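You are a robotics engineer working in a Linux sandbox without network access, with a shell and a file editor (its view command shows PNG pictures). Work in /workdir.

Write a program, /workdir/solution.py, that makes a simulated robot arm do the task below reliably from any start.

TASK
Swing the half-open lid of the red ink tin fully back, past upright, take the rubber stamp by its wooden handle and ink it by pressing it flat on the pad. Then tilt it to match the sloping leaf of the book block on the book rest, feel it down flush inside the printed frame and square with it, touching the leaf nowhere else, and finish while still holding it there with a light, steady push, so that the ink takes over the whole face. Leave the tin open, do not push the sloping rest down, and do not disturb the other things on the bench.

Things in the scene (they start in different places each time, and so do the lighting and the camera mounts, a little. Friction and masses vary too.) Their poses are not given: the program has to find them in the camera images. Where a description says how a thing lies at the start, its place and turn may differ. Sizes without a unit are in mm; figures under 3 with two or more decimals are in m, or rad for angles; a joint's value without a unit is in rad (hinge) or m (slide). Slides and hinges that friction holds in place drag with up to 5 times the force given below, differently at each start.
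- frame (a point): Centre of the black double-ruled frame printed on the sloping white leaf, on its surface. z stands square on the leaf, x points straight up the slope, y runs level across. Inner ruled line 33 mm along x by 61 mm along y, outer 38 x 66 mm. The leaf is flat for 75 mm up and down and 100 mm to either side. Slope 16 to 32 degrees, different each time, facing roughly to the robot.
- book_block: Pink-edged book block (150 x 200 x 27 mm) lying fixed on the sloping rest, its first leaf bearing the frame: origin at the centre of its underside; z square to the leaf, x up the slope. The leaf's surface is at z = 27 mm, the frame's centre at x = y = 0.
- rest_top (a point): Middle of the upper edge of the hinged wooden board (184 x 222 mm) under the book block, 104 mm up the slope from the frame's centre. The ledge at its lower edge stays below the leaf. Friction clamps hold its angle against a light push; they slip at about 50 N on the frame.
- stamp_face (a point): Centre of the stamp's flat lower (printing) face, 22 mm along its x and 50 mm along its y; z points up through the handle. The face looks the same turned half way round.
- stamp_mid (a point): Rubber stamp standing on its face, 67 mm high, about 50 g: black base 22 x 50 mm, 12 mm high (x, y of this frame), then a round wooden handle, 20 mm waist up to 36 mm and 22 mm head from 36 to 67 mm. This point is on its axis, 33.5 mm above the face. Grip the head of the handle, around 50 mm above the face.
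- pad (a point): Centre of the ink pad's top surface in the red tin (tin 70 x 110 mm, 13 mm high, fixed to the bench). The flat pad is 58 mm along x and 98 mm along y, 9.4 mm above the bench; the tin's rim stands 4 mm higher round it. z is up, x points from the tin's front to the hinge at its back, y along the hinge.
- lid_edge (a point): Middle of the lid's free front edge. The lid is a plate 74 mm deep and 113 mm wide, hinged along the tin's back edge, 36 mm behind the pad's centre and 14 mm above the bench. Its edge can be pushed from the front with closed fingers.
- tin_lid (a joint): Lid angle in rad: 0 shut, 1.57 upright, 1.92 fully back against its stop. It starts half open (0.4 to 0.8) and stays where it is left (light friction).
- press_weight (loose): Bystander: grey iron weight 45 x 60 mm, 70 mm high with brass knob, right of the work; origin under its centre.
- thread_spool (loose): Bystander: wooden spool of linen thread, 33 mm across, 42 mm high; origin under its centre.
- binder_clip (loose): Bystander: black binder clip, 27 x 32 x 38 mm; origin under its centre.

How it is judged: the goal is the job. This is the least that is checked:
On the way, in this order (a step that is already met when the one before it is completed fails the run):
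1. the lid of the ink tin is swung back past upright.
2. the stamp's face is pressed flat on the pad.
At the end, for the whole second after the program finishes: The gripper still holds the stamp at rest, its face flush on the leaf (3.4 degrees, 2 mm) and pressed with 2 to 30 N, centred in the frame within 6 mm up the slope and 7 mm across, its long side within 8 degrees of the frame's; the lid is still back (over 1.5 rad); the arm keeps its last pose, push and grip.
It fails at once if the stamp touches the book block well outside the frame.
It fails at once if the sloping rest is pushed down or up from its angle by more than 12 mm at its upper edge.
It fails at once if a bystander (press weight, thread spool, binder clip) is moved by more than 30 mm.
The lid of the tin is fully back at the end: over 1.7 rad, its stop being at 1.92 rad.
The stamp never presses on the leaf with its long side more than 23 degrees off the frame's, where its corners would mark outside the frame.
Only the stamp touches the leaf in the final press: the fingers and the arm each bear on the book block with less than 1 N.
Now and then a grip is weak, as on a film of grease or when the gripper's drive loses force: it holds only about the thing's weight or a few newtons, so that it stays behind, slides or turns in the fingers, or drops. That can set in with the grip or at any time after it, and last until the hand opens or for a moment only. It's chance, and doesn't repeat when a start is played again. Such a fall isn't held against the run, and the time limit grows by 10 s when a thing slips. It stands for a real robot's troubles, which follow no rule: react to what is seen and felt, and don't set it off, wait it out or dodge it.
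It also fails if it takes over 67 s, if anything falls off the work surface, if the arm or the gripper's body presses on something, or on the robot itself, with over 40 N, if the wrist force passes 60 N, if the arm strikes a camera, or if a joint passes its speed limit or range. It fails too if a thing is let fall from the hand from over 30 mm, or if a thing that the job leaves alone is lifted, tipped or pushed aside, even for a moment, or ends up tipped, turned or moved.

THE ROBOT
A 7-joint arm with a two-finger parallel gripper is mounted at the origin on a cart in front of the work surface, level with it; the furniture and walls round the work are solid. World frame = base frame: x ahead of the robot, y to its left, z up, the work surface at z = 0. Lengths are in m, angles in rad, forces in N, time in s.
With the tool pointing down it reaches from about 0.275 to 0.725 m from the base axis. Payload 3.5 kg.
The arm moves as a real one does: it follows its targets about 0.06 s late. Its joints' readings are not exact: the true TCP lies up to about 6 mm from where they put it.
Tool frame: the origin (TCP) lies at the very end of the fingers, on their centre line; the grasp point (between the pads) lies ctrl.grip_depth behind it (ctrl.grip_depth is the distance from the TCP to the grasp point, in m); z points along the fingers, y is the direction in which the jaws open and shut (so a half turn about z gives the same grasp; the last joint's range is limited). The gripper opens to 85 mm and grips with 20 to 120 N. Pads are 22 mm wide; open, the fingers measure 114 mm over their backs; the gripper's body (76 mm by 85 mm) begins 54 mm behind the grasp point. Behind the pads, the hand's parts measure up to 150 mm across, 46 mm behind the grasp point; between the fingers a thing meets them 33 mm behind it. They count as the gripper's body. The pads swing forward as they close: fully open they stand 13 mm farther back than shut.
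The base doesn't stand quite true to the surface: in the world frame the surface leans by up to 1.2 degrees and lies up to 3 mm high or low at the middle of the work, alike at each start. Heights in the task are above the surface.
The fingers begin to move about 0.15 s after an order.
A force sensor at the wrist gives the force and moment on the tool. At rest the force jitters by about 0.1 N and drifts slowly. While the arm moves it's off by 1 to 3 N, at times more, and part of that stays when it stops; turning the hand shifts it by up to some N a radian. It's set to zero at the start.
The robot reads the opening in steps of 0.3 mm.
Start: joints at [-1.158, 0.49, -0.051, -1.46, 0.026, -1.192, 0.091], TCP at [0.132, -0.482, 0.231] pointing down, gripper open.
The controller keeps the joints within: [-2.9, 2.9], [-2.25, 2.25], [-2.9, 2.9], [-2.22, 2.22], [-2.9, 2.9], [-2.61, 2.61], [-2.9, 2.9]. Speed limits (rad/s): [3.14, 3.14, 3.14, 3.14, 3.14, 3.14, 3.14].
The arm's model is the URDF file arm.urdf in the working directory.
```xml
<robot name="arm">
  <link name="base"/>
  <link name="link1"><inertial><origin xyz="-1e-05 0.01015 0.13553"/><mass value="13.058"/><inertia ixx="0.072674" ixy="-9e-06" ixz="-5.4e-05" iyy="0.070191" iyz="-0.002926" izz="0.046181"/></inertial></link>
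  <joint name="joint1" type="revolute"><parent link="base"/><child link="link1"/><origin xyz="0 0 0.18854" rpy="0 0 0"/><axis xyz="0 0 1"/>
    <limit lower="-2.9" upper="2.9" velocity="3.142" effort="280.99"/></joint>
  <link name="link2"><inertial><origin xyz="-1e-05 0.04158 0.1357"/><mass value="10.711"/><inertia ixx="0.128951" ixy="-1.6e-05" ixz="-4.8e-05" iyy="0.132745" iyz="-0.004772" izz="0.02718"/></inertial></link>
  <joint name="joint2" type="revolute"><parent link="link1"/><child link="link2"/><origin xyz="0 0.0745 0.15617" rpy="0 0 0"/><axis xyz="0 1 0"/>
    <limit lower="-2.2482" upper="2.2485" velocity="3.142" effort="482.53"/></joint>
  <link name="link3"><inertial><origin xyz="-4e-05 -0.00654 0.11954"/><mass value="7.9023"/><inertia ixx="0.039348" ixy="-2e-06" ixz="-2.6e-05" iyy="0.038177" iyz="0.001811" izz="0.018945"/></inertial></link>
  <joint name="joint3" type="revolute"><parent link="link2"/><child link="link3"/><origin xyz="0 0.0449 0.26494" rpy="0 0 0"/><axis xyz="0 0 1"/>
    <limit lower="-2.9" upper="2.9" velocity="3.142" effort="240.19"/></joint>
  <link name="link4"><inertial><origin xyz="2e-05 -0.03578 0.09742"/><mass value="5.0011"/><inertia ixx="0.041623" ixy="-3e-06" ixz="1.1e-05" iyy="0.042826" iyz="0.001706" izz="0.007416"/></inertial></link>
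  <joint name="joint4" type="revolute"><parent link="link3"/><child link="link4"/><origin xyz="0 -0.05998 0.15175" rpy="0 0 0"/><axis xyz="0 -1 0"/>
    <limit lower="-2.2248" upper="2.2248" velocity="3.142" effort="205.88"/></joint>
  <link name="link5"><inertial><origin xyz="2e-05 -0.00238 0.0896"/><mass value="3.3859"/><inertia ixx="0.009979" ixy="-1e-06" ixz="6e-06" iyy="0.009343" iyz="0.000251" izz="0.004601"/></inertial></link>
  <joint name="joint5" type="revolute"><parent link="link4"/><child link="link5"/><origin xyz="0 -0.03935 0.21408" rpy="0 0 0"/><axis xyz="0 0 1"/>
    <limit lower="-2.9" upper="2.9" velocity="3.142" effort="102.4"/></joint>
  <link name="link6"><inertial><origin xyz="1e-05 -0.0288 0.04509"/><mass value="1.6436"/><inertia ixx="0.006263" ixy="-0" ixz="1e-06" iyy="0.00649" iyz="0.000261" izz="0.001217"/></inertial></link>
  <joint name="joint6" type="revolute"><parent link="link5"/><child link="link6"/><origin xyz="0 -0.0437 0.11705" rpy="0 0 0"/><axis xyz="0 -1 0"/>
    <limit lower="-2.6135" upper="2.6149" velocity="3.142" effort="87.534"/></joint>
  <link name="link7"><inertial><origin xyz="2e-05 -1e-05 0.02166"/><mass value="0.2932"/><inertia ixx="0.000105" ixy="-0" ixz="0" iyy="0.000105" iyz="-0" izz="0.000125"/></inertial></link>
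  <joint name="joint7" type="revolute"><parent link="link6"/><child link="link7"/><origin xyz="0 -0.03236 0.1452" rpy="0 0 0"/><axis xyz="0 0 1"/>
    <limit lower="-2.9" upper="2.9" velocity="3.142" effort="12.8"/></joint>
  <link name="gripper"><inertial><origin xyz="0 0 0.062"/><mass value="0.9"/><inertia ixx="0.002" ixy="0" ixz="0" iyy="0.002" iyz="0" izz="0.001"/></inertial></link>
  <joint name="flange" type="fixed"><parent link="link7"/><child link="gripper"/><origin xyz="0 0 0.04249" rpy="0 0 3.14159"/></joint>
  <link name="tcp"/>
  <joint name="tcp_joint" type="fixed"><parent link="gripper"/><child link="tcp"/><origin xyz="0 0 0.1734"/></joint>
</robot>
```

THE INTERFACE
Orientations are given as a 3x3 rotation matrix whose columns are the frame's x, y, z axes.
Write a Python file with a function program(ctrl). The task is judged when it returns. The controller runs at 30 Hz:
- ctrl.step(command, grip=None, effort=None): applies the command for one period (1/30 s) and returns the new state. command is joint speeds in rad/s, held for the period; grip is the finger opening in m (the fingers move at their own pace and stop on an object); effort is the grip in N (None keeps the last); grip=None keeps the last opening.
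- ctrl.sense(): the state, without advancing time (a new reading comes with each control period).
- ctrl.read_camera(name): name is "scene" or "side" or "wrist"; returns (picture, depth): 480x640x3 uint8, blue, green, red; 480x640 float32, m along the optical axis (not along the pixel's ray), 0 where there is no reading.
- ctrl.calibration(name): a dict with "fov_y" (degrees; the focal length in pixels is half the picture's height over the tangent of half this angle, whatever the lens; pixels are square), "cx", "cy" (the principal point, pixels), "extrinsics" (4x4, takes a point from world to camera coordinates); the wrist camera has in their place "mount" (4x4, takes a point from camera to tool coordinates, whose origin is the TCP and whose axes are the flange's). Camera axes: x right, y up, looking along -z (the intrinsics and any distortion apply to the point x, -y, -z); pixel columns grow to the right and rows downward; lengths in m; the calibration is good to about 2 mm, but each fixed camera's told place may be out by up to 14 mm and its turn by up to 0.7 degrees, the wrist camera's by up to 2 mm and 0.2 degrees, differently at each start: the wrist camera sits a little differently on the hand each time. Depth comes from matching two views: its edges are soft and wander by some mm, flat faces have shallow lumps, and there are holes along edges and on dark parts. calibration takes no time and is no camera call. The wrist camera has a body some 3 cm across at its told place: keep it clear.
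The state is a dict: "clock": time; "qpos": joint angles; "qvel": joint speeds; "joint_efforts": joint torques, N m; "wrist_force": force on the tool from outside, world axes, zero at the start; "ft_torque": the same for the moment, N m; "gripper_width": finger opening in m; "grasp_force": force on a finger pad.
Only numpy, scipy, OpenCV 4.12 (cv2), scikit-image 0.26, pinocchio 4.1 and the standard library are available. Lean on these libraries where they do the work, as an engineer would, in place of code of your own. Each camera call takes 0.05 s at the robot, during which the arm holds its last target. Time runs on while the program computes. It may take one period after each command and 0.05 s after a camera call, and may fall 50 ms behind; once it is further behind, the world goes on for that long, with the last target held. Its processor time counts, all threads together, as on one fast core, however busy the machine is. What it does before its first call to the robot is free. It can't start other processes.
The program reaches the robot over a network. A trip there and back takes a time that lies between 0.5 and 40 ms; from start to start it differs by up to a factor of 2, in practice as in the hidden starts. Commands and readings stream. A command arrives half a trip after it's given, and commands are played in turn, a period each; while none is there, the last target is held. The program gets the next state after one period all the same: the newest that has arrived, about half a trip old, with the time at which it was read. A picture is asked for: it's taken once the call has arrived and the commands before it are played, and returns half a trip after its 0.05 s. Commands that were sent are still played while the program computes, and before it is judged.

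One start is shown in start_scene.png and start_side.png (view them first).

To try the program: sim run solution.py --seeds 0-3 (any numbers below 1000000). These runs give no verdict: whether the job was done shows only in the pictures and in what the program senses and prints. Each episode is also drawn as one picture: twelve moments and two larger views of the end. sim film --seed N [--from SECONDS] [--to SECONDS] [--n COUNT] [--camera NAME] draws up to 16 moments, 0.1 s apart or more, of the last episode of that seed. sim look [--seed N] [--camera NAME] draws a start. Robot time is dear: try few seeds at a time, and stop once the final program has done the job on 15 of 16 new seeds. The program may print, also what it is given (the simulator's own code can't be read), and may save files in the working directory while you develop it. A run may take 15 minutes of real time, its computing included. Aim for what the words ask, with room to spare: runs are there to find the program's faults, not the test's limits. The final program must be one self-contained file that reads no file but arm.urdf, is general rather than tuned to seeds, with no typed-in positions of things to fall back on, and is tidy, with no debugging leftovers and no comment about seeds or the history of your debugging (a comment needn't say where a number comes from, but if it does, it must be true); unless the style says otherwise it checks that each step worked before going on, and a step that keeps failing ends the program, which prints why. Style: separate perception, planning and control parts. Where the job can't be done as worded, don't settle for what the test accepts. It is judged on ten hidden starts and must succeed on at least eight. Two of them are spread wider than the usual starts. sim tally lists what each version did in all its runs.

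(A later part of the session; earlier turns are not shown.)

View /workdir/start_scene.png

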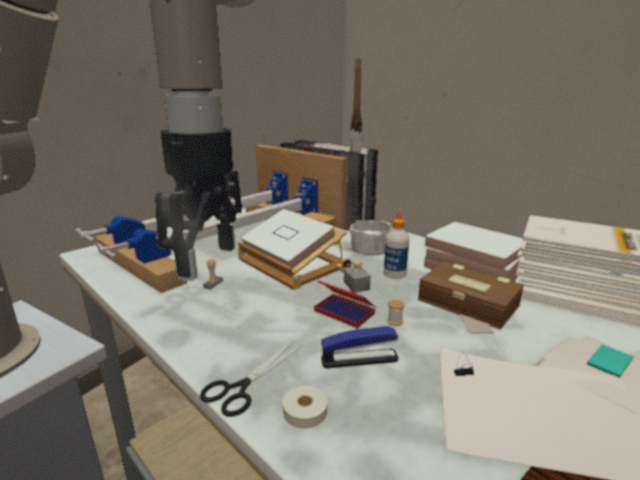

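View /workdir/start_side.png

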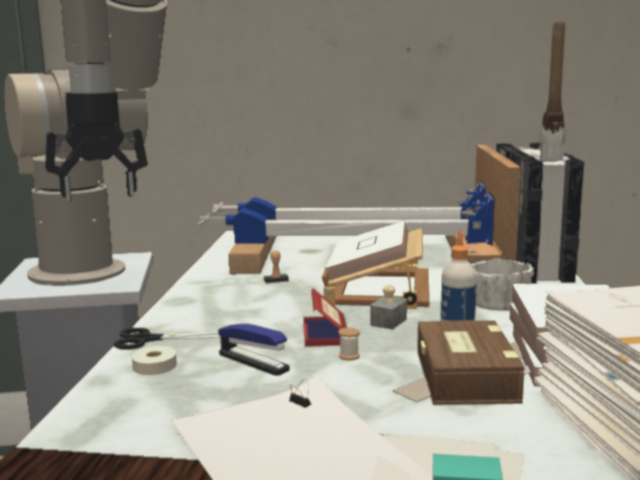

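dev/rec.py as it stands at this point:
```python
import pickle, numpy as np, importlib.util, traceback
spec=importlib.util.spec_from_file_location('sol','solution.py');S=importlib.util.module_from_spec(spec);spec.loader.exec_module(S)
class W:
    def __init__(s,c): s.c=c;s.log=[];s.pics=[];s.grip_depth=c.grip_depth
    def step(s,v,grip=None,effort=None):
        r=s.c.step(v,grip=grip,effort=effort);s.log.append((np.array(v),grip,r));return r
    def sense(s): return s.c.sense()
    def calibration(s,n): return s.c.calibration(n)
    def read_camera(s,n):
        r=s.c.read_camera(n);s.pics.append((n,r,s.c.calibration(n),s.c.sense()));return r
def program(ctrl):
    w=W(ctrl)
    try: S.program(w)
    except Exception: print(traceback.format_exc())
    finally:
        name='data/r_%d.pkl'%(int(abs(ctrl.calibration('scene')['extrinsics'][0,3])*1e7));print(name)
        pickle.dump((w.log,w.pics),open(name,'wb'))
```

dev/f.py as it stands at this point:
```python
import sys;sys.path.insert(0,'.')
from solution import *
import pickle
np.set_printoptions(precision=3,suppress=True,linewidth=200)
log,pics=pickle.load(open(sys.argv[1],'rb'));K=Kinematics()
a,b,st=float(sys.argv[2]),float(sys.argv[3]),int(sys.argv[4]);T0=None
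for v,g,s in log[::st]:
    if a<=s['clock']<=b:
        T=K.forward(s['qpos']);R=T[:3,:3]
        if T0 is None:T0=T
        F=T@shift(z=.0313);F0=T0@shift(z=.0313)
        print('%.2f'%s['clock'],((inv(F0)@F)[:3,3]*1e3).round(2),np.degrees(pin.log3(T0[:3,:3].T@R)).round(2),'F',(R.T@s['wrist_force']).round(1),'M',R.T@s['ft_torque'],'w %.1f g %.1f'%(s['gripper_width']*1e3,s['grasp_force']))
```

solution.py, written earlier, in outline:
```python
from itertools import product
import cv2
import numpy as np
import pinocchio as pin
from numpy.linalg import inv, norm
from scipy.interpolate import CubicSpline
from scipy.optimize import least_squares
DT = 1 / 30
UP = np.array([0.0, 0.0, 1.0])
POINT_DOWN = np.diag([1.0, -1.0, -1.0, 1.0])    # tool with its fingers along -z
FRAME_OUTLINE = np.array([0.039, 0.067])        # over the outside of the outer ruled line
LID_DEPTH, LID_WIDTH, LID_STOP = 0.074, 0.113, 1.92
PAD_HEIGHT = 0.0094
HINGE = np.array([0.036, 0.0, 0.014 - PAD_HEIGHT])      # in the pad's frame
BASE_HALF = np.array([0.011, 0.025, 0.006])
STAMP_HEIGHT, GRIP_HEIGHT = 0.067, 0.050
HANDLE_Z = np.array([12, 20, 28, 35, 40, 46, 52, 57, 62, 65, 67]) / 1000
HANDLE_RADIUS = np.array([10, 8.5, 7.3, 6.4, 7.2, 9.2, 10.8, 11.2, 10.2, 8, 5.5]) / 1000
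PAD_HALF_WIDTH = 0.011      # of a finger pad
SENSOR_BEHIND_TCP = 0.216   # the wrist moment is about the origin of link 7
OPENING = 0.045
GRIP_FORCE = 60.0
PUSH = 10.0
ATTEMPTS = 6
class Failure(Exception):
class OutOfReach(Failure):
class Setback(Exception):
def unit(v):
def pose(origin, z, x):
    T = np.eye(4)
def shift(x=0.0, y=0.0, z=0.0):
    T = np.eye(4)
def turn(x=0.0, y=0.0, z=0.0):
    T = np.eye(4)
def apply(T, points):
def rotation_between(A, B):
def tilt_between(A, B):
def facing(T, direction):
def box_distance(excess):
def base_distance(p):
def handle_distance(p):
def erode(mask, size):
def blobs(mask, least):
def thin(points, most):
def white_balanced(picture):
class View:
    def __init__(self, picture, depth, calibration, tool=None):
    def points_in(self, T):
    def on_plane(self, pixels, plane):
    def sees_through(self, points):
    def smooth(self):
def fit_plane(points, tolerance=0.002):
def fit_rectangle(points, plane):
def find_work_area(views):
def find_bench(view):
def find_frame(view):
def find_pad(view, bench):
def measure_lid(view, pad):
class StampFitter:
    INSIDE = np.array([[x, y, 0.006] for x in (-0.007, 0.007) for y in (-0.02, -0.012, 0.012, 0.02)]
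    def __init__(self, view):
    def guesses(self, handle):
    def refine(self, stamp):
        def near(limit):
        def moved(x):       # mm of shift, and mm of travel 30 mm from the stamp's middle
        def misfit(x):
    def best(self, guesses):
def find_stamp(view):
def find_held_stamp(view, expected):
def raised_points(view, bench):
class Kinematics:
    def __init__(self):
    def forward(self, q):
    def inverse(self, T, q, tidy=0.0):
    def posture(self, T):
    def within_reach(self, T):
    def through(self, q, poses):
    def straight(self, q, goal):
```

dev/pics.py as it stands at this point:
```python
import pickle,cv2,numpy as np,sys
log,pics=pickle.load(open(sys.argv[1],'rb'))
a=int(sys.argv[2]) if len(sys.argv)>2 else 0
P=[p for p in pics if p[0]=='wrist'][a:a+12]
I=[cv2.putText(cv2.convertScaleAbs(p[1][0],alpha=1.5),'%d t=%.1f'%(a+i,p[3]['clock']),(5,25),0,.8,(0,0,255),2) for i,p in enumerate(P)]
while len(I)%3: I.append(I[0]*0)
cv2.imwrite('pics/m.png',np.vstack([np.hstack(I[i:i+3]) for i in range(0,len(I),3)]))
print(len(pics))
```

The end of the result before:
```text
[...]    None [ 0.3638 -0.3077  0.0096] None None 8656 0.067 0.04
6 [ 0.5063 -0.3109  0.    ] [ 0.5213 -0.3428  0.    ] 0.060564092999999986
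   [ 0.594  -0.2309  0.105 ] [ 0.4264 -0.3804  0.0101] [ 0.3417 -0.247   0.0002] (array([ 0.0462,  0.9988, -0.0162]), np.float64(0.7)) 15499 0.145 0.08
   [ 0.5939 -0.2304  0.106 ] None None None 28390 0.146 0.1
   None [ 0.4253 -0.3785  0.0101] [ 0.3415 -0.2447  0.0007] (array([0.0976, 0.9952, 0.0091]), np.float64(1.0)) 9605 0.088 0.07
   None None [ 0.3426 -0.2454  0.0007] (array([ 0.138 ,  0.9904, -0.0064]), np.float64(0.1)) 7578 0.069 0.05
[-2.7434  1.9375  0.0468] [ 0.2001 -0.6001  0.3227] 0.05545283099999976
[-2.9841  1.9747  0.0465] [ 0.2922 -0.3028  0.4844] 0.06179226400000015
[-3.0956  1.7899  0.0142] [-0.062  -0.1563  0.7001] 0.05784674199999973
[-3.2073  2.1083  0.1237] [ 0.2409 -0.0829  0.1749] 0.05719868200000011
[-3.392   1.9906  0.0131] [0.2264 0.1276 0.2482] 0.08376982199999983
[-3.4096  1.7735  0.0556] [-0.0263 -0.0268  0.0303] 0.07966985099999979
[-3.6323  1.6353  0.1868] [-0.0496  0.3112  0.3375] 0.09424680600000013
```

```bash
cd /workdir; sim run dev/rec.py --seeds 2-4
```

```text
seed 2: ran (34.63 s, 0.89 s of it while the program computed)
  peaks (forces smoothed over 0.04 s; joint_speed as a share of its limit): {'wrist_N': 19.71, 'joint_speed': 0.55}
  printed:
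      4.0 s  found all; the leaf slopes 25.8 degrees
     12.2 s  the lid stands at 1.94 rad
      hold [ 0.4  0.9 30.5] [ 0.8 -0.1 -0. ]
     16.5 s  holding the stamp
      hold change [ 0.1 -0.8  0. ] [-0.8  0.   0.1]
      level from 9.2 [0.18 0.95]
      levelled in 47 10.6 [-0.06  0.25]
      steady 10.7 10.6 [-0.05  0.21]
      hold change [ 0.7 -0.3  0.1] [-0.3 -0.8  0.3]
     24.7 s  inked with 10.6 N
      hold change [-0.1 -0.8 -0. ] [-0.7  0.  -0. ]
      level from 8.2 [0.39 0.96]
      levelled in 61 10.1 [0.24 0.07]
      steady 10.2 10.3 [0.32 0.15]
      hold change [-1.4 -0.3  0.1] [-0.3  1.4 -0.2]
     33.3 s  printing with 10.3 N, 1.5 mm off the frame's centre and 1.7 degrees askew
    data/r_6077572.pkl
seed 3: ran (33.62 s, 0.77 s of it while the program computed)
  peaks (forces smoothed over 0.04 s; joint_speed as a share of its limit): {'wrist_N': 27.13, 'joint_speed': 0.63}
  printed:
      3.7 s  found all; the leaf slopes 17.5 degrees
     11.7 s  the lid stands at 1.94 rad
      hold [ 0.1 -0.3 31.4] [-0.5 -0.3 -0. ]
     16.5 s  holding the stamp
      hold change [ 0.5 -0.2 -0. ] [-0.2 -0.4 -0. ]
      level from 12.9 [-0.39  0.61]
      levelled in 25 13.1 [0.05 0.18]
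      steady 8.2 8.1 [ 0.34 -0.07]
      hold change [ 0.4 -0.4  0. ] [-0.2 -0.3  0.5]
     24.7 s  inked with 8.1 N
      hold change [ 0.1 -0.2 -0.1] [-0.2 -0.2 -0.3]
      level from 9.5 [ 0.24 -0.  ]
      steady 9.5 9.5 [ 0.1  -0.05]
      hold change [ 0.   0.3 -0. ] [ 0.4 -0.1 -0.5]
     32.3 s  printing with 9.5 N, 0.6 mm off the frame's centre and 0.1 degrees askew
    data/r_5951293.pkl
seed 4: ran (62.8 s, 1.9 s of it while the program computed)
  peaks (forces smoothed over 0.04 s; joint_speed as a share of its limit): {'wrist_N': 18.53, 'joint_speed': 0.54}
  printed:
      4.0 s  found all; the leaf slopes 25.9 degrees
     11.6 s  the lid stands at 1.95 rad
      hold [ 1.1 -3.7 31.2] [-3.5 -0.5  0. ]
     16.5 s  holding the stamp
      hold change [-0.   0.   0.1] [0.  0.1 0.3]
      level from 9.5 [ 0.44 -1.07]
      levelled in 89 10.2 [ 0.03 -0.82]
      steady 8.1 8.1 [ 0.08 -0.72]
      hold change [-0.4 -0.7  0.2] [-0.9  0.4  0.2]
     25.9 s  inked with 8.1 N
      hold change [-0.3  0.2  0.1] [0.2 0.3 0.2]
      level from 10.8 [ 0.13 -0.93]
      levelled in 89 9.4 [ 0.14 -0.68]
      steady 10.2 10.2 [-0.03 -0.73]
      hold change [-2.  -0.6  0.3] [-0.7  2.  -0.2]
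     34.7 s  the stamp does not sit true in the frame; trying again
     40.6 s  the hand is free again
      hold [ 0.  -1.6 30.7] [-1.3 -0.2  0. ]
     44.7 s  holding the stamp
      hold change [ 0.2  0.7 -0.1] [ 0.6 -0.2 -0. ]
      level from 8.9 [-0.39 -0.99]
      levelled in 89 3.7 [-0.79 -0.03]
      steady 10.5 10.4 [-0.14  0.  ]
      hold change [ 0.2  0.6 -0. ] [ 0.5 -0.3  0.3]
     52.7 s  inked with 10.4 N
      hold change [-0.1  0.7 -0.1] [ 0.7 -0.   0.1]
      level from 8.5 [-0.38 -0.9 ]
      levelled in 82 10.1 [-0.07 -0.24]
      steady 10.7 10.8 [ 0.15 -0.15]
      hold change [-0.6  0.5  0.1] [0.6 0.5 0.1]
     61.4 s  printing with 10.8 N, 0.7 mm off the frame's centre and 1.8 degrees askew
    data/r_6064553.pkl
seed 2 drawn, picture: /workdir/pics/film_11_2.png
seed 3 drawn, picture: /workdir/pics/film_11_3.png
seed 4 drawn, picture: /workdir/pics/film_11_4.png
3 run
```

```bash
cd /workdir; cat > dev/ev.py <<'E'
import sys;sys.path.insert(0,'.')
from solution import *
import pickle
np.set_printoptions(precision=1,suppress=True,linewidth=200)
K=Kinematics();tiles=[]
for f in sys.argv[1:]:
    log,pics=pickle.load(open(f,'rb'));W=[p for p in pics if p[0]=='wrist']
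    mk=lambda p:View(*p[1],p[2],K.forward(p[3]['qpos']))
    t=np.array([l[2]['clock'] for l in log]);F=np.array([norm(l[2]['wrist_force']) for l in log])
    pk=[];G=F.copy()
    for _ in range(3):
        i=G.argmax();pk.append('%.0fN@%.1f'%(G[i],t[i]));G[abs(t-t[i])<3]=0
    v=mk(W[-1]);tiles.append(cv2.resize(cv2.convertScaleAbs(v.picture[210:440,190:450],alpha=1.5),(390,345)))
    try:
        fr=[x for x in (find_frame(mk(p)) for p in W[:4]) if x is not None][-1]
        s=find_held_stamp(v,v.tool@inv(shift(z=.0313)@POINT_DOWN))
        L=v.points_in(fr);m=v.scenery&v.pale&(abs(L[...,0])<.06)&(abs(L[...,1])<.08)&(abs(L[...,2])<.006)
        pl=fit_plane(v.points[m]);o=fr[:3,3]-pl[:3,2]*((fr[:3,3]-pl[:3,3])@pl[:3,2]);fr2=pose(o,pl[:3,2],fr[:3,0])
        g=cv2.cvtColor(v.picture,cv2.COLOR_BGR2GRAY);ink=(g<.55*cv2.morphologyEx(g,cv2.MORPH_CLOSE,np.ones((9,9))))&(abs(v.points_in(fr2)[...,2])<.003)&v.scenery
        P=v.on_plane(np.argwhere(ink)[:,::-1],fr2)
        def r(x):
            p=apply(inv(fr2@shift(x[0]/1e3,x[1]/1e3)@turn(z=x[2]/30)),P)[:,:2];return 1e3*(abs(p)-[.018,.032]).max(1)
        x=least_squares(r,np.zeros(3),loss='cauchy',f_scale=2).x;fr3=fr2@shift(x[0]/1e3,x[1]/1e3)@turn(z=x[2]/30)
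        s=facing(s,fr3[:3,0]);print(f[7:],'T %.1f'%t[-1],'off mm',apply(inv(fr3),s[:3,3])*1e3,'rot',np.degrees(rotation_between(fr3,s)),'frame shift',apply(inv(fr),fr3[:3,3])*1e3,pk,'end %.1f'%F[-1])
    except Exception as e: print(f,'no eval',repr(e),pk)
while len(tiles)%4: tiles.append(tiles[0]*0)
cv2.imwrite('pics/m.png',np.vstack([np.hstack(tiles[i:i+4]) for i in range(0,len(tiles),4)]))
E
python3 dev/ev.py data/r_*; python3 - <<'E'
import sys;sys.path.insert(0,'.')
from solution import *
import pickle,glob
np.set_printoptions(precision=1,suppress=True,linewidth=200)
K=Kinematics()
for f in glob.glob('data/r_*'):
    log,pics=pickle.load(open(f,'rb'));o=[]
    for p in pics:
        if p[0]!='wrist' or p[3]['gripper_width']<.01: continue
        v=View(*p[1],p[2],np.eye(4));x,y,z=cv2.split(v.points)
        m=v.valid&(abs(x-.011)<.004)&(z<-.016)&(z>-.034)&(abs(y)<.06)&erode((~v.wood),3)&v.smooth()
        o.append([p[3]['gripper_width']*1e3,(np.median(y[m&(y>0)])+np.median(y[m&(y<0)]))*500])
    print(f,np.array(o).T)
E
```

View /workdir/pics/m.png

```text
5951293.pkl T 32.3 off mm [ 1.3 -1.6 -0.6] rot [ 0.9 -0.1 -1.1] frame shift [-0.8  1.5 -0.1] ['28N@23.2', '15N@10.0', '9N@31.3'] end 9.0
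6064553.pkl T 61.4 off mm [-0.4  0.5 -0.4] rot [ 0.2  0.1 -0.1] frame shift [0.5 0.1 0.4] ['19N@22.2', '14N@9.9', '13N@57.6'] end 10.2
6077572.pkl T 33.3 off mm [ 0.3 -0.9 -0.5] rot [ 0.1 -0.1  0.1] frame shift [-0.2  0.4  0.3] ['21N@30.2', '17N@10.5', '11N@22.5'] end 10.0
6085584.pkl T 33.1 off mm [-228.8 -145.3   70.6] rot [ 17.   22.6 -26. ] frame shift [-16.9 -12.6 -34.7] ['22N@31.1', '15N@25.5', '10N@20.8'] end 11.0
data/r_6064553.pkl [[85.5 85.5 85.5 45.  45.  17.4 17.4 17.4 17.4 17.4 17.4 17.4 45.  17.8 17.8 17.8 17.8 17.8]
 [-0.1 -0.1 -0.1 -0.5 -0.4 -0.9 -0.1 -0.5 -0.5 -0.1 -0.2 -0.2 -0.4 -0.7 -0.5 -0.3 -0.2 -0.8]]
data/r_6077572.pkl [[85.5 85.5 85.5 45.  45.  17.8 17.8 17.8 17.8 17.8]
 [-0.  -0.2  0.1 -0.  -0.2  0.3  0.  -0.   0.1  0. ]]
data/r_5951293.pkl [[85.5 85.5 85.5 45.  45.  17.1 16.8 16.8 16.8 16.8]
 [ 0.1 -0.1 -0.5 -0.4 -0.1 -0.4  0.2  0.1  0.1 -0. ]]
data/r_6085584.pkl [[85.5 85.5 85.5 49.9 49.9 49.9 49.9 17.8 17.8 17.8 17.8 17.8 17.8 17.8]
 [-1.7 -1.8 -1.6 -1.5 -1.9 -1.8 -1.3 -1.5 -1.7 -1.3 -1.5 -1.4 -1.7 -1.4]]
```

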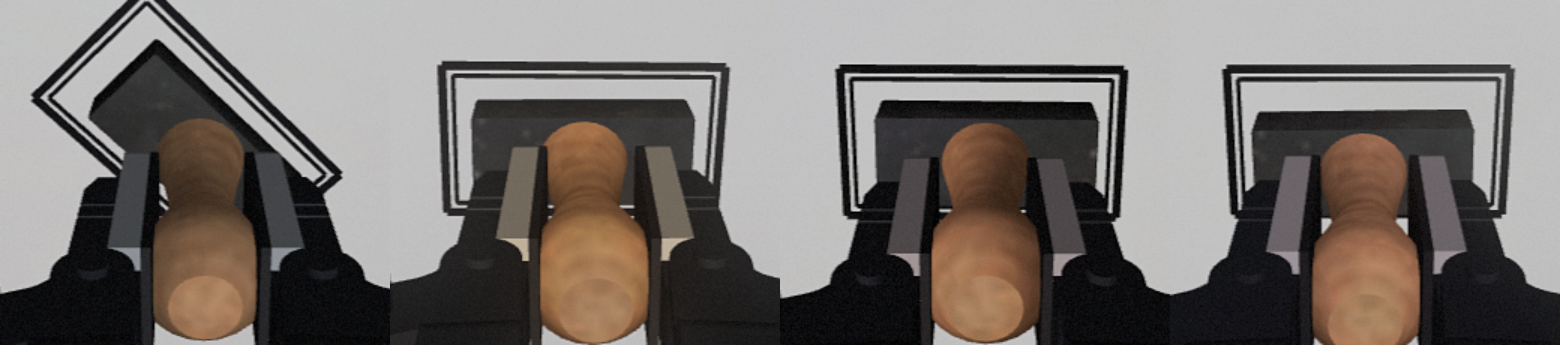

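```bash
cd /workdir; python3 dev/f.py data/r_5951293.pkl 21.2 24.2 2 | cut -c1-110; echo;python3 dev/f.py data/r_6077572.pkl 29.0 32.4 2 | cut -c1-110; echo; python3 dev/f.py data/r_5951293.pkl 6.2 10.2 5 | cut -c1-110
```

```text
21.24 [-0.  0.  0.] [0. 0. 0.] F [-0.   0.2  0.5] M [ 0.002 -0.004 -0.003] w 16.8 g 58.4
21.31 [-0.06 -0.13 -0.18] [ 0.02 -0.   -0.01] F [-0.  -0.1  0.6] M [ 0.009 -0.021  0.   ] w 16.8 g 58.4
21.38 [ 0.01 -0.24 -0.33] [ 0.04 -0.    0.  ] F [ 0.3 -0.1  0.6] M [ 0.004 -0.013  0.009] w 16.8 g 58.4
21.44 [-0.06 -0.35 -0.28] [ 0.06 -0.   -0.01] F [ 0.1 -0.1  0.5] M [ 0.007 -0.017  0.004] w 16.8 g 58.4
21.51 [-0.01 -0.41 -0.17] [ 0.1 -0.   0. ] F [0.  0.  0.6] M [-0.008 -0.008  0.01 ] w 16.8 g 58.4
21.57 [-0.05 -0.64 -0.11] [ 0.14 -0.01 -0.  ] F [-0.   0.2  0.7] M [-0.004 -0.01  -0.005] w 16.8 g 58.4
21.64 [-0.04 -0.89  0.06] [ 0.18 -0.   -0.  ] F [ 0.2 -0.1  0.5] M [ 0.006 -0.013 -0.001] w 16.8 g 58.4
21.71 [-0.06 -0.76  0.67] [ 0.15 -0.01 -0.  ] F [-0.1 -0.1  0.6] M [ 0.002 -0.011 -0.003] w 16.8 g 58.4
21.77 [-0.07 -0.51  1.36] [ 0.11 -0.01 -0.  ] F [-0.1  0.1  0.6] M [-0.006 -0.017 -0.013] w 16.8 g 58.4
21.84 [-0.08 -0.33  2.  ] [ 0.08 -0.   -0.01] F [ 0.1 -0.   0.7] M [-0.008 -0.006  0.002] w 16.8 g 58.4
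21.91 [ 0.02 -0.26  2.52] [ 0.06  0.01 -0.03] F [-0.2 -0.1  0.7] M [-0.004 -0.007  0.005] w 16.8 g 58.4
21.98 [ 0.05 -0.25  2.98] [ 0.06  0.01 -0.03] F [ 0.  -0.1  0.6] M [ 0.008 -0.015  0.016] w 16.8 g 58.4
22.04 [ 0.03 -0.22  3.43] [ 0.05  0.01 -0.04] F [-0.2 -0.2  0.8] M [ 0.005 -0.01  -0.009] w 16.8 g 58.4
22.11 [ 0.05 -0.19  3.86] [ 0.05  0.02 -0.04] F [ 0.  -0.5  0.6] M [ 0.003 -0.018 -0.003] w 16.8 g 58.4
22.18 [ 0.03 -0.18  4.27] [ 0.04  0.01 -0.04] F [ 0.1 -0.1  0.5] M [ 0.005 -0.011 -0.001] w 16.8 g 58.4
22.24 [ 0.02 -0.17  4.69] [ 0.04  0.01 -0.04] F [ 0.  -0.1  0.7] M [-0.01  -0.019 -0.   ] w 16.8 g 58.4
22.31 [ 0.02 -0.17  5.1 ] [ 0.04  0.01 -0.04] F [-0.1  0.1  0.5] M [ 0.008 -0.013 -0.012] w 16.8 g 58.4
22.38 [ 0.01 -0.16  5.5 ] [ 0.04  0.01 -0.04] F [-0.2  0.1  0.6] M [ 0.005 -0.007 -0.008] w 16.8 g 58.4
22.44 [-0.   -0.09  5.84] [ 0.03  0.01 -0.04] F [-1.2  1.6 -5.6] M [-0.279 -0.232 -0.001] w 17.1 g 59.0
22.51 [-0.03 -0.08  5.94] [ 0.03  0.02 -0.04] F [ -2.1   3.2 -12.1] M [-0.565 -0.43  -0.005] w 17.1 g 59.4
22.57 [-0.01 -0.07  5.97] [ 0.03  0.02 -0.04] F [ -2.2   3.  -12.2] M [-0.578 -0.453 -0.009] w 17.1 g 59.3
22.64 [-0.01 -0.08  5.97] [ 0.03  0.02 -0.04] F [ -2.2   2.9 -12. ] M [-0.588 -0.442 -0.008] w 17.1 g 59.3
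22.71 [ 0.   -0.1   5.96] [ 0.03  0.02 -0.04] F [ -2.2   3.2 -12.4] M [-0.573 -0.449  0.002] w 17.1 g 59.3
22.77 [-0.02 -0.08  5.97] [ 0.03  0.02 -0.04] F [ -2.1   3.1 -12.1] M [-0.571 -0.443  0.004] w 17.1 g 59.3
22.84 [-0.   -0.08  5.97] [ 0.03  0.02 -0.04] F [ -2.2   3.  -12.1] M [-0.573 -0.44  -0.004] w 17.1 g 59.3
22.91 [-0.01 -0.08  5.96] [ 0.03  0.02 -0.04] F [ -2.3   3.  -12.1] M [-0.572 -0.44  -0.003] w 17.1 g 59.3
22.98 [-0.01 -0.08  5.98] [ 0.03  0.02 -0.04] F [ -2.5   3.6 -13.7] M [-0.686 -0.493 -0.004] w 17.1 g 59.4
23.04 [-0.   -0.11  6.02] [ 0.07  0.02 -0.04] F [ -3.    4.2 -17.4] M [-0.769 -0.59   0.002] w 17.1 g 59.7
23.11 [ 0.01 -0.08  6.09] [ 0.11  0.02 -0.04] F [ -3.4   4.6 -22.2] M [-0.857 -0.708 -0.014] w 17.1 g 60.0
23.18 [ 0.01 -0.11  6.13] [ 0.14  0.02 -0.05] F [ -3.7   5.1 -26.1] M [-0.956 -0.792 -0.016] w 17.1 g 60.3
23.24 [ 0.04 -0.13  6.15] [ 0.19  0.03 -0.06] F [ -3.9   4.9 -25.9] M [-0.928 -0.756 -0.006] w 17.1 g 60.1
23.31 [ 0.09 -0.13  6.12] [ 0.24  0.05 -0.06] F [ -3.8   4.2 -23.1] M [-0.81  -0.766  0.008] w 17.1 g 59.9
23.38 [ 0.09 -0.15  6.09] [ 0.3   0.06 -0.05] F [ -3.3   3.3 -20.6] M [-0.676 -0.663 -0.01 ] w 17.1 g 59.8
23.44 [ 0.09 -0.16  6.07] [ 0.34  0.08 -0.05] F [ -3.    2.6 -18.3] M [-0.548 -0.565 -0.   ] w 17.1 g 59.6
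23.51 [ 0.1  -0.18  6.05] [ 0.38  0.1  -0.05] F [ -2.1   2.1 -15.8] M [-0.418 -0.456  0.006] w 17.1 g 59.4
23.57 [ 0.1  -0.19  6.01] [ 0.41  0.12 -0.04] F [ -1.7   1.5 -13.5] M [-0.312 -0.334  0.003] w 17.1 g 59.3
23.64 [ 0.1  -0.21  5.99] [ 0.44  0.14 -0.02] F [ -1.2   1.  -11.3] M [-0.192 -0.232 -0.005] w 17.1 g 59.1
23.71 [ 0.1  -0.19  5.97] [ 0.47  0.16 -0.01] F [-0.2  0.2 -8.9] M [-0.07  -0.102 -0.011] w 17.1 g 59.0
23.77 [ 0.14 -0.19  5.95] [ 0.48  0.19 -0.02] F [-0.3 -0.1 -7.6] M [-0.022 -0.088  0.007] w 16.8 g 58.9
23.84 [ 0.15 -0.2   5.94] [ 0.48  0.2  -0.03] F [-0.4  0.  -7.5] M [ 0.    -0.079 -0.011] w 16.8 g 58.9
23.91 [ 0.14 -0.22  5.93] [ 0.48  0.2  -0.03] F [-0.4 -0.1 -7.4] M [-0.002 -0.079 -0.   ] w 16.8 g 58.9
23.98 [ 0.16 -0.2   5.94] [ 0.48  0.2  -0.02] F [-0.3 -0.2 -7.6] M [-0.004 -0.108 -0.   ] w 17.1 g 58.9
24.04 [ 0.14 -0.2   5.94] [ 0.48  0.2  -0.03] F [-0.3 -0.1 -7.5] M [-0.004 -0.089 -0.001] w 16.8 g 58.9
24.11 [ 0.15 -0.2   5.93] [ 0.48  0.2  -0.03] F [-0.3 -0.1 -7.5] M [ 0.002 -0.096 -0.   ] w 16.8 g 58.9
24.18 [ 0.15 -0.2   5.94] [ 0.48  0.2  -0.03] F [-0.5 -0.1 -7.5] M [-0.006 -0.097  0.009] w 16.8 g 58.9

29.06 [ 0. -0.  0.] [ 0. -0. -0.] F [-0.2  0.   0.4] M [ 0.007 -0.446  0.001] w 17.8 g 58.7
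29.12 [-0.04  0.    0.44] [ 0. -0.  0.] F [-0.2  0.1  0.4] M [-0.004 -0.448  0.001] w 17.8 g 58.7
29.19 [-0.03  0.03  0.85] [-0.01 -0.   -0.01] F [-0.1  0.2  0.2] M [ 0.008 -0.436  0.004] w 17.8 g 58.7
29.26 [-0.03  0.03  1.25] [-0.01 -0.01 -0.02] F [-0.3  0.1  0. ] M [ 0.006 -0.446 -0.004] w 17.8 g 58.7
29.32 [-0.05  0.01  1.67] [-0.01 -0.01 -0.02] F [-0.3  0.   0.6] M [ 0.01  -0.453 -0.004] w 17.8 g 58.7
29.39 [-0.05  0.02  2.06] [-0.   -0.01 -0.  ] F [-0.3  0.2 -0.9] M [-0.009 -0.46  -0.003] w 17.8 g 58.9
29.46 [0.11 0.26 2.26] [-0.02  0.01  0.01] F [-0.6  0.7 -4.5] M [-0.05  -0.531 -0.003] w 17.8 g 59.4
29.52 [0.25 0.45 2.43] [-0.03  0.02  0.02] F [-1.   1.4 -8.1] M [-0.126 -0.576 -0.011] w 17.8 g 59.7
29.59 [0.24 0.49 2.43] [-0.03  0.02  0.02] F [-0.8  1.5 -7.9] M [-0.188 -0.57  -0.005] w 17.8 g 59.6
29.66 [0.26 0.47 2.44] [-0.03  0.02  0.02] F [-0.9  1.5 -7.9] M [-0.148 -0.578 -0.01 ] w 17.8 g 59.6
29.73 [0.27 0.46 2.43] [-0.03  0.02  0.02] F [-1.1  1.6 -8. ] M [-0.177 -0.579  0.002] w 17.8 g 59.6
29.79 [0.27 0.49 2.43] [-0.03  0.02  0.02] F [-1.   1.5 -7.8] M [-0.172 -0.574 -0.002] w 17.8 g 59.6
29.86 [0.26 0.49 2.44] [-0.03  0.02  0.02] F [-1.   1.6 -7.7] M [-0.161 -0.58   0.002] w 17.8 g 59.6
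29.93 [0.25 0.48 2.44] [-0.03  0.02  0.02] F [-0.9  1.5 -7.9] M [-0.167 -0.577  0.003] w 17.8 g 59.6
29.99 [0.53 0.56 2.46] [-0.02  0.06  0.04] F [-1.4  1.5 -8.6] M [-0.085 -0.705 -0.013] w 17.8 g 59.8
30.06 [1.01 0.74 2.56] [0.01 0.12 0.04] F [ -2.4   1.3 -11.2] M [-0.07  -0.854 -0.018] w 17.8 g 60.1
30.12 [1.5  0.8  2.62] [0.04 0.19 0.01] F [ -2.9   1.5 -14. ] M [-0.076 -1.    -0.015] w 17.8 g 60.4
30.19 [1.57 0.94 2.72] [ 0.07  0.23 -0.01] F [ -3.5   1.1 -18. ] M [ 0.025 -1.059 -0.009] w 17.8 g 60.8
30.26 [1.45 1.04 2.8 ] [ 0.1   0.26 -0.04] F [ -3.6   0.4 -20. ] M [ 0.125 -1.098 -0.012] w 17.8 g 60.8
30.32 [1.42 1.01 2.79] [ 0.14  0.3  -0.08] F [ -3.    0.5 -18.1] M [ 0.102 -1.061 -0.006] w 17.8 g 60.6
30.39 [1.38 0.93 2.75] [ 0.19  0.34 -0.09] F [ -2.9   0.5 -15.9] M [ 0.049 -0.983  0.008] w 17.8 g 60.4
30.46 [1.28 0.89 2.72] [ 0.24  0.38 -0.08] F [ -3.    0.8 -13.9] M [ 0.037 -0.927  0.009] w 17.8 g 60.2
30.52 [1.19 0.82 2.7 ] [ 0.29  0.42 -0.09] F [ -2.8   0.7 -12.1] M [ 0.024 -0.892 -0.001] w 17.8 g 60.1
30.59 [1.13 0.73 2.68] [ 0.34  0.45 -0.09] F [ -2.2   0.7 -10.6] M [ 0.014 -0.841 -0.004] w 17.8 g 59.9
30.66 [1.08 0.71 2.67] [ 0.39  0.5  -0.09] F [-2.1  0.6 -9.6] M [ 0.012 -0.817  0.006] w 17.8 g 59.8
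30.73 [1.05 0.65 2.66] [ 0.44  0.54 -0.09] F [-1.9  0.6 -8.8] M [ 0.005 -0.794 -0.004] w 17.8 g 59.8
30.79 [1.04 0.61 2.65] [ 0.49  0.58 -0.09] F [-2.   0.4 -8.1] M [ 0.016 -0.785 -0.009] w 17.8 g 59.7
30.86 [1.04 0.59 2.66] [ 0.54  0.63 -0.1 ] F [-1.9  0.6 -8.2] M [ 0.008 -0.771  0.002] w 17.8 g 59.7
30.93 [1.02 0.58 2.68] [ 0.58  0.67 -0.1 ] F [-1.9  0.6 -8. ] M [ 0.027 -0.772 -0.002] w 17.8 g 59.7
30.99 [1.02 0.56 2.69] [ 0.63  0.72 -0.09] F [-1.9  0.7 -7.9] M [ 0.034 -0.781 -0.002] w 17.8 g 59.7
31.06 [1.04 0.56 2.71] [ 0.68  0.76 -0.09] F [-1.8  0.4 -8.2] M [ 0.046 -0.785 -0.005] w 17.8 g 59.7
31.12 [1.06 0.55 2.7 ] [ 0.72  0.81 -0.09] F [-2.   0.5 -8.4] M [ 0.057 -0.78   0.   ] w 17.8 g 59.7
31.19 [1.06 0.53 2.73] [ 0.77  0.85 -0.09] F [-2.   0.3 -9.1] M [ 0.07  -0.795  0.003] w 17.8 g 59.7
31.26 [1.09 0.51 2.73] [ 0.82  0.9  -0.09] F [-1.9  0.2 -9.1] M [ 0.087 -0.807  0.007] w 17.8 g 59.7
31.32 [1.12 0.48 2.73] [ 0.86  0.95 -0.1 ] F [-1.8  0.1 -9.3] M [ 0.094 -0.811  0.01 ] w 17.8 g 59.7
31.39 [1.1  0.44 2.75] [ 0.91  0.98 -0.1 ] F [-1.9 -0.2 -9.5] M [ 0.116 -0.821  0.01 ] w 17.8 g 59.7
31.46 [1.09 0.41 2.76] [ 0.96  1.01 -0.1 ] F [-2.1 -0.2 -9.6] M [ 0.141 -0.828  0.011] w 17.8 g 59.7
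31.52 [1.15 0.38 2.75] [ 1.    1.03 -0.1 ] F [-2.  -0.5 -9.7] M [ 0.147 -0.821  0.005] w 17.8 g 59.6
31.59 [1.15 0.35 2.75] [ 1.03  1.06 -0.1 ] F [-2.2 -0.4 -9.5] M [ 0.155 -0.826  0.008] w 17.8 g 59.6
31.66 [1.17 0.34 2.74] [ 1.06  1.1  -0.1 ] F [-1.8 -0.5 -9.8] M [ 0.154 -0.819  0.019] w 17.8 g 59.6
31.73 [1.16 0.32 2.76] [ 1.08  1.13 -0.1 ] F [-2.1 -0.5 -9.8] M [ 0.155 -0.827  0.013] w 17.8 g 59.6
31.79 [1.17 0.31 2.76] [ 1.09  1.17 -0.1 ] F [-1.9 -0.4 -9.7] M [ 0.143 -0.814  0.009] w 17.8 g 59.6
31.86 [1.2  0.28 2.75] [ 1.11  1.2  -0.1 ] F [-1.9 -0.3 -9.8] M [ 0.086 -0.8    0.013] w 17.8 g 59.6
31.93 [1.21 0.27 2.75] [ 1.12  1.23 -0.1 ] F [ -1.8  -0.3 -10. ] M [ 0.035 -0.794  0.008] w 17.8 g 59.6
31.99 [1.2  0.23 2.76] [ 1.13  1.25 -0.1 ] F [-1.7  0.2 -9.8] M [ 0.017 -0.772  0.006] w 17.8 g 59.6
32.06 [1.21 0.23 2.76] [ 1.13  1.25 -0.1 ] F [ -1.8   0.  -10. ] M [ 0.004 -0.775  0.011] w 17.8 g 59.6
32.12 [1.2  0.23 2.75] [ 1.13  1.25 -0.1 ] F [-1.7  0.3 -9.8] M [-0.001 -0.772  0.006] w 17.8 g 59.6
32.19 [1.2  0.25 2.75] [ 1.13  1.25 -0.1 ] F [-1.7  0.1 -9.7] M [ 0.007 -0.777  0.006] w 17.8 g 59.6
32.26 [1.2  0.24 2.76] [ 1.13  1.25 -0.1 ] F [-1.9  0.1 -9.9] M [ 0.013 -0.77   0.006] w 17.8 g 59.6
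32.33 [1.21 0.24 2.76] [ 1.13  1.25 -0.1 ] F [-1.6  0.1 -9.9] M [ 0.006 -0.775  0.012] w 17.8 g 59.6
32.39 [1.21 0.22 2.76] [ 1.13  1.25 -0.1 ] F [-2.1  0.2 -9.8] M [ 0.015 -0.77   0.011] w 17.8 g 59.6

6.21 [-0.  0.  0.] [-0. -0. -0.] F [ 0.4  1.  -2.4] M [-0.02  -0.2    0.003] w 0.0 g 0.0
6.38 [-7.95 -1.61 28.18] [ 0.18 -0.05  0.03] F [-0.7 -0.5  1.5] M [ 0.01  -0.27   0.002] w 0.0 g 0.0
6.54 [-13.61  -4.34  42.07] [ 0.59 -0.2   0.23] F [-1.  -0.5  0.7] M [ 0.044 -0.318 -0.004] w 0.0 g 0.0
6.71 [-11.82  -3.01  40.48] [ 0.34 -0.11  0.26] F [-0.5  0.5 -0.1] M [-0.05  -0.294 -0.007] w 0.0 g 0.0
6.88 [-4.99 -2.77 41.47] [ 0.24 -0.04  0.27] F [-0.4  0.   0.1] M [ 0.011 -0.242  0.   ] w 0.0 g 0.0
7.04 [-1.18 -2.85 43.29] [ 0.29 -0.08  0.18] F [-0.2  0.3  0.2] M [ 0.007 -0.251  0.013] w 0.0 g 0.0
7.21 [-1.74 -2.89 43.44] [ 0.31 -0.13  0.24] F [-0.3 -0.1  0.1] M [ 0.01  -0.252  0.01 ] w 0.0 g 0.0
7.38 [-1.43 -3.05 42.98] [ 0.36 -0.21  0.37] F [-0.7  0.1  0.2] M [ 0.002 -0.29   0.008] w 0.0 g 0.0
7.54 [ 3.95 -3.18 38.65] [ 0.39 -0.21  0.34] F [-1.   0.   1.2] M [ 0.039 -0.449  0.   ] w 0.0 g 0.4
7.71 [14.33 -2.78 32.23] [ 0.32 -0.17  0.29] F [-1.6  0.   1. ] M [ 0.039 -0.488  0.002] w 0.0 g 0.5
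7.88 [28.7  -2.5  26.66] [ 0.29 -0.15  0.24] F [-1.5  0.6  0.6] M [-0.016 -0.521  0.004] w 0.0 g 0.6
8.04 [45.01 -2.42 23.97] [ 0.28 -0.13  0.19] F [-1.6  0.4  1.3] M [-0.076 -0.544  0.008] w 0.0 g 0.7
8.21 [58.91 -2.11 23.63] [ 0.21 -0.07  0.17] F [-2.4 -0.   1.5] M [ 0.093 -0.578  0.001] w 0.0 g 0.7
8.38 [68.91 -1.99 27.16] [ 0.24 -0.09  0.2 ] F [-0.8  0.6 -0.8] M [-0.04  -0.387  0.008] w 0.0 g 0.3
8.54 [74.16 -2.98 30.73] [ 0.4  -0.18  0.24] F [-0.7  0.3 -0.2] M [-0.038 -0.369  0.012] w 0.0 g 0.2
8.71 [76.5  -2.82 32.3 ] [ 0.37 -0.18  0.26] F [-0.5 -0.2  0.2] M [ 0.051 -0.332  0.008] w 0.0 g 0.2
8.88 [76.7  -2.57 32.38] [ 0.34 -0.17  0.28] F [-0.8 -0.2  0.2] M [ 0.067 -0.335 -0.006] w 0.0 g 0.2
9.04 [76.72 -2.5  32.38] [ 0.33 -0.17  0.27] F [-0.8 -0.5  0. ] M [ 0.083 -0.342  0.008] w 0.0 g 0.2
9.21 [77.96 -2.4  32.98] [ 0.31 -0.16  0.26] F [-1.  -0.6  0.1] M [ 0.124 -0.417  0.003] w 0.0 g 0.3
9.38 [79.71 -2.19 34.13] [ 0.29 -0.14  0.25] F [-0.8 -0.5 -0.6] M [ 0.075 -0.309 -0.002] w 0.0 g 0.3
9.54 [81.15 -2.15 35.27] [ 0.29 -0.15  0.26] F [-0.6  0.  -0.6] M [ 0.012 -0.297  0.004] w 0.0 g 0.3
9.71 [82.47 -2.15 36.46] [ 0.29 -0.16  0.27] F [-0.6  0.2 -0.8] M [-0.016 -0.281  0.004] w 0.0 g 0.3
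9.88 [83.53 -2.12 37.58] [ 0.29 -0.18  0.28] F [-1.9 -0.4 -6.1] M [ 0.125 -0.495  0.004] w -0.0 g 2.4
10.04 [83.66 -1.85 37.88] [ 0.27 -0.18  0.09] F [ -1.4  -4.7 -13.8] M [ 0.917 -0.452 -0.044] w -0.0 g 4.9
```

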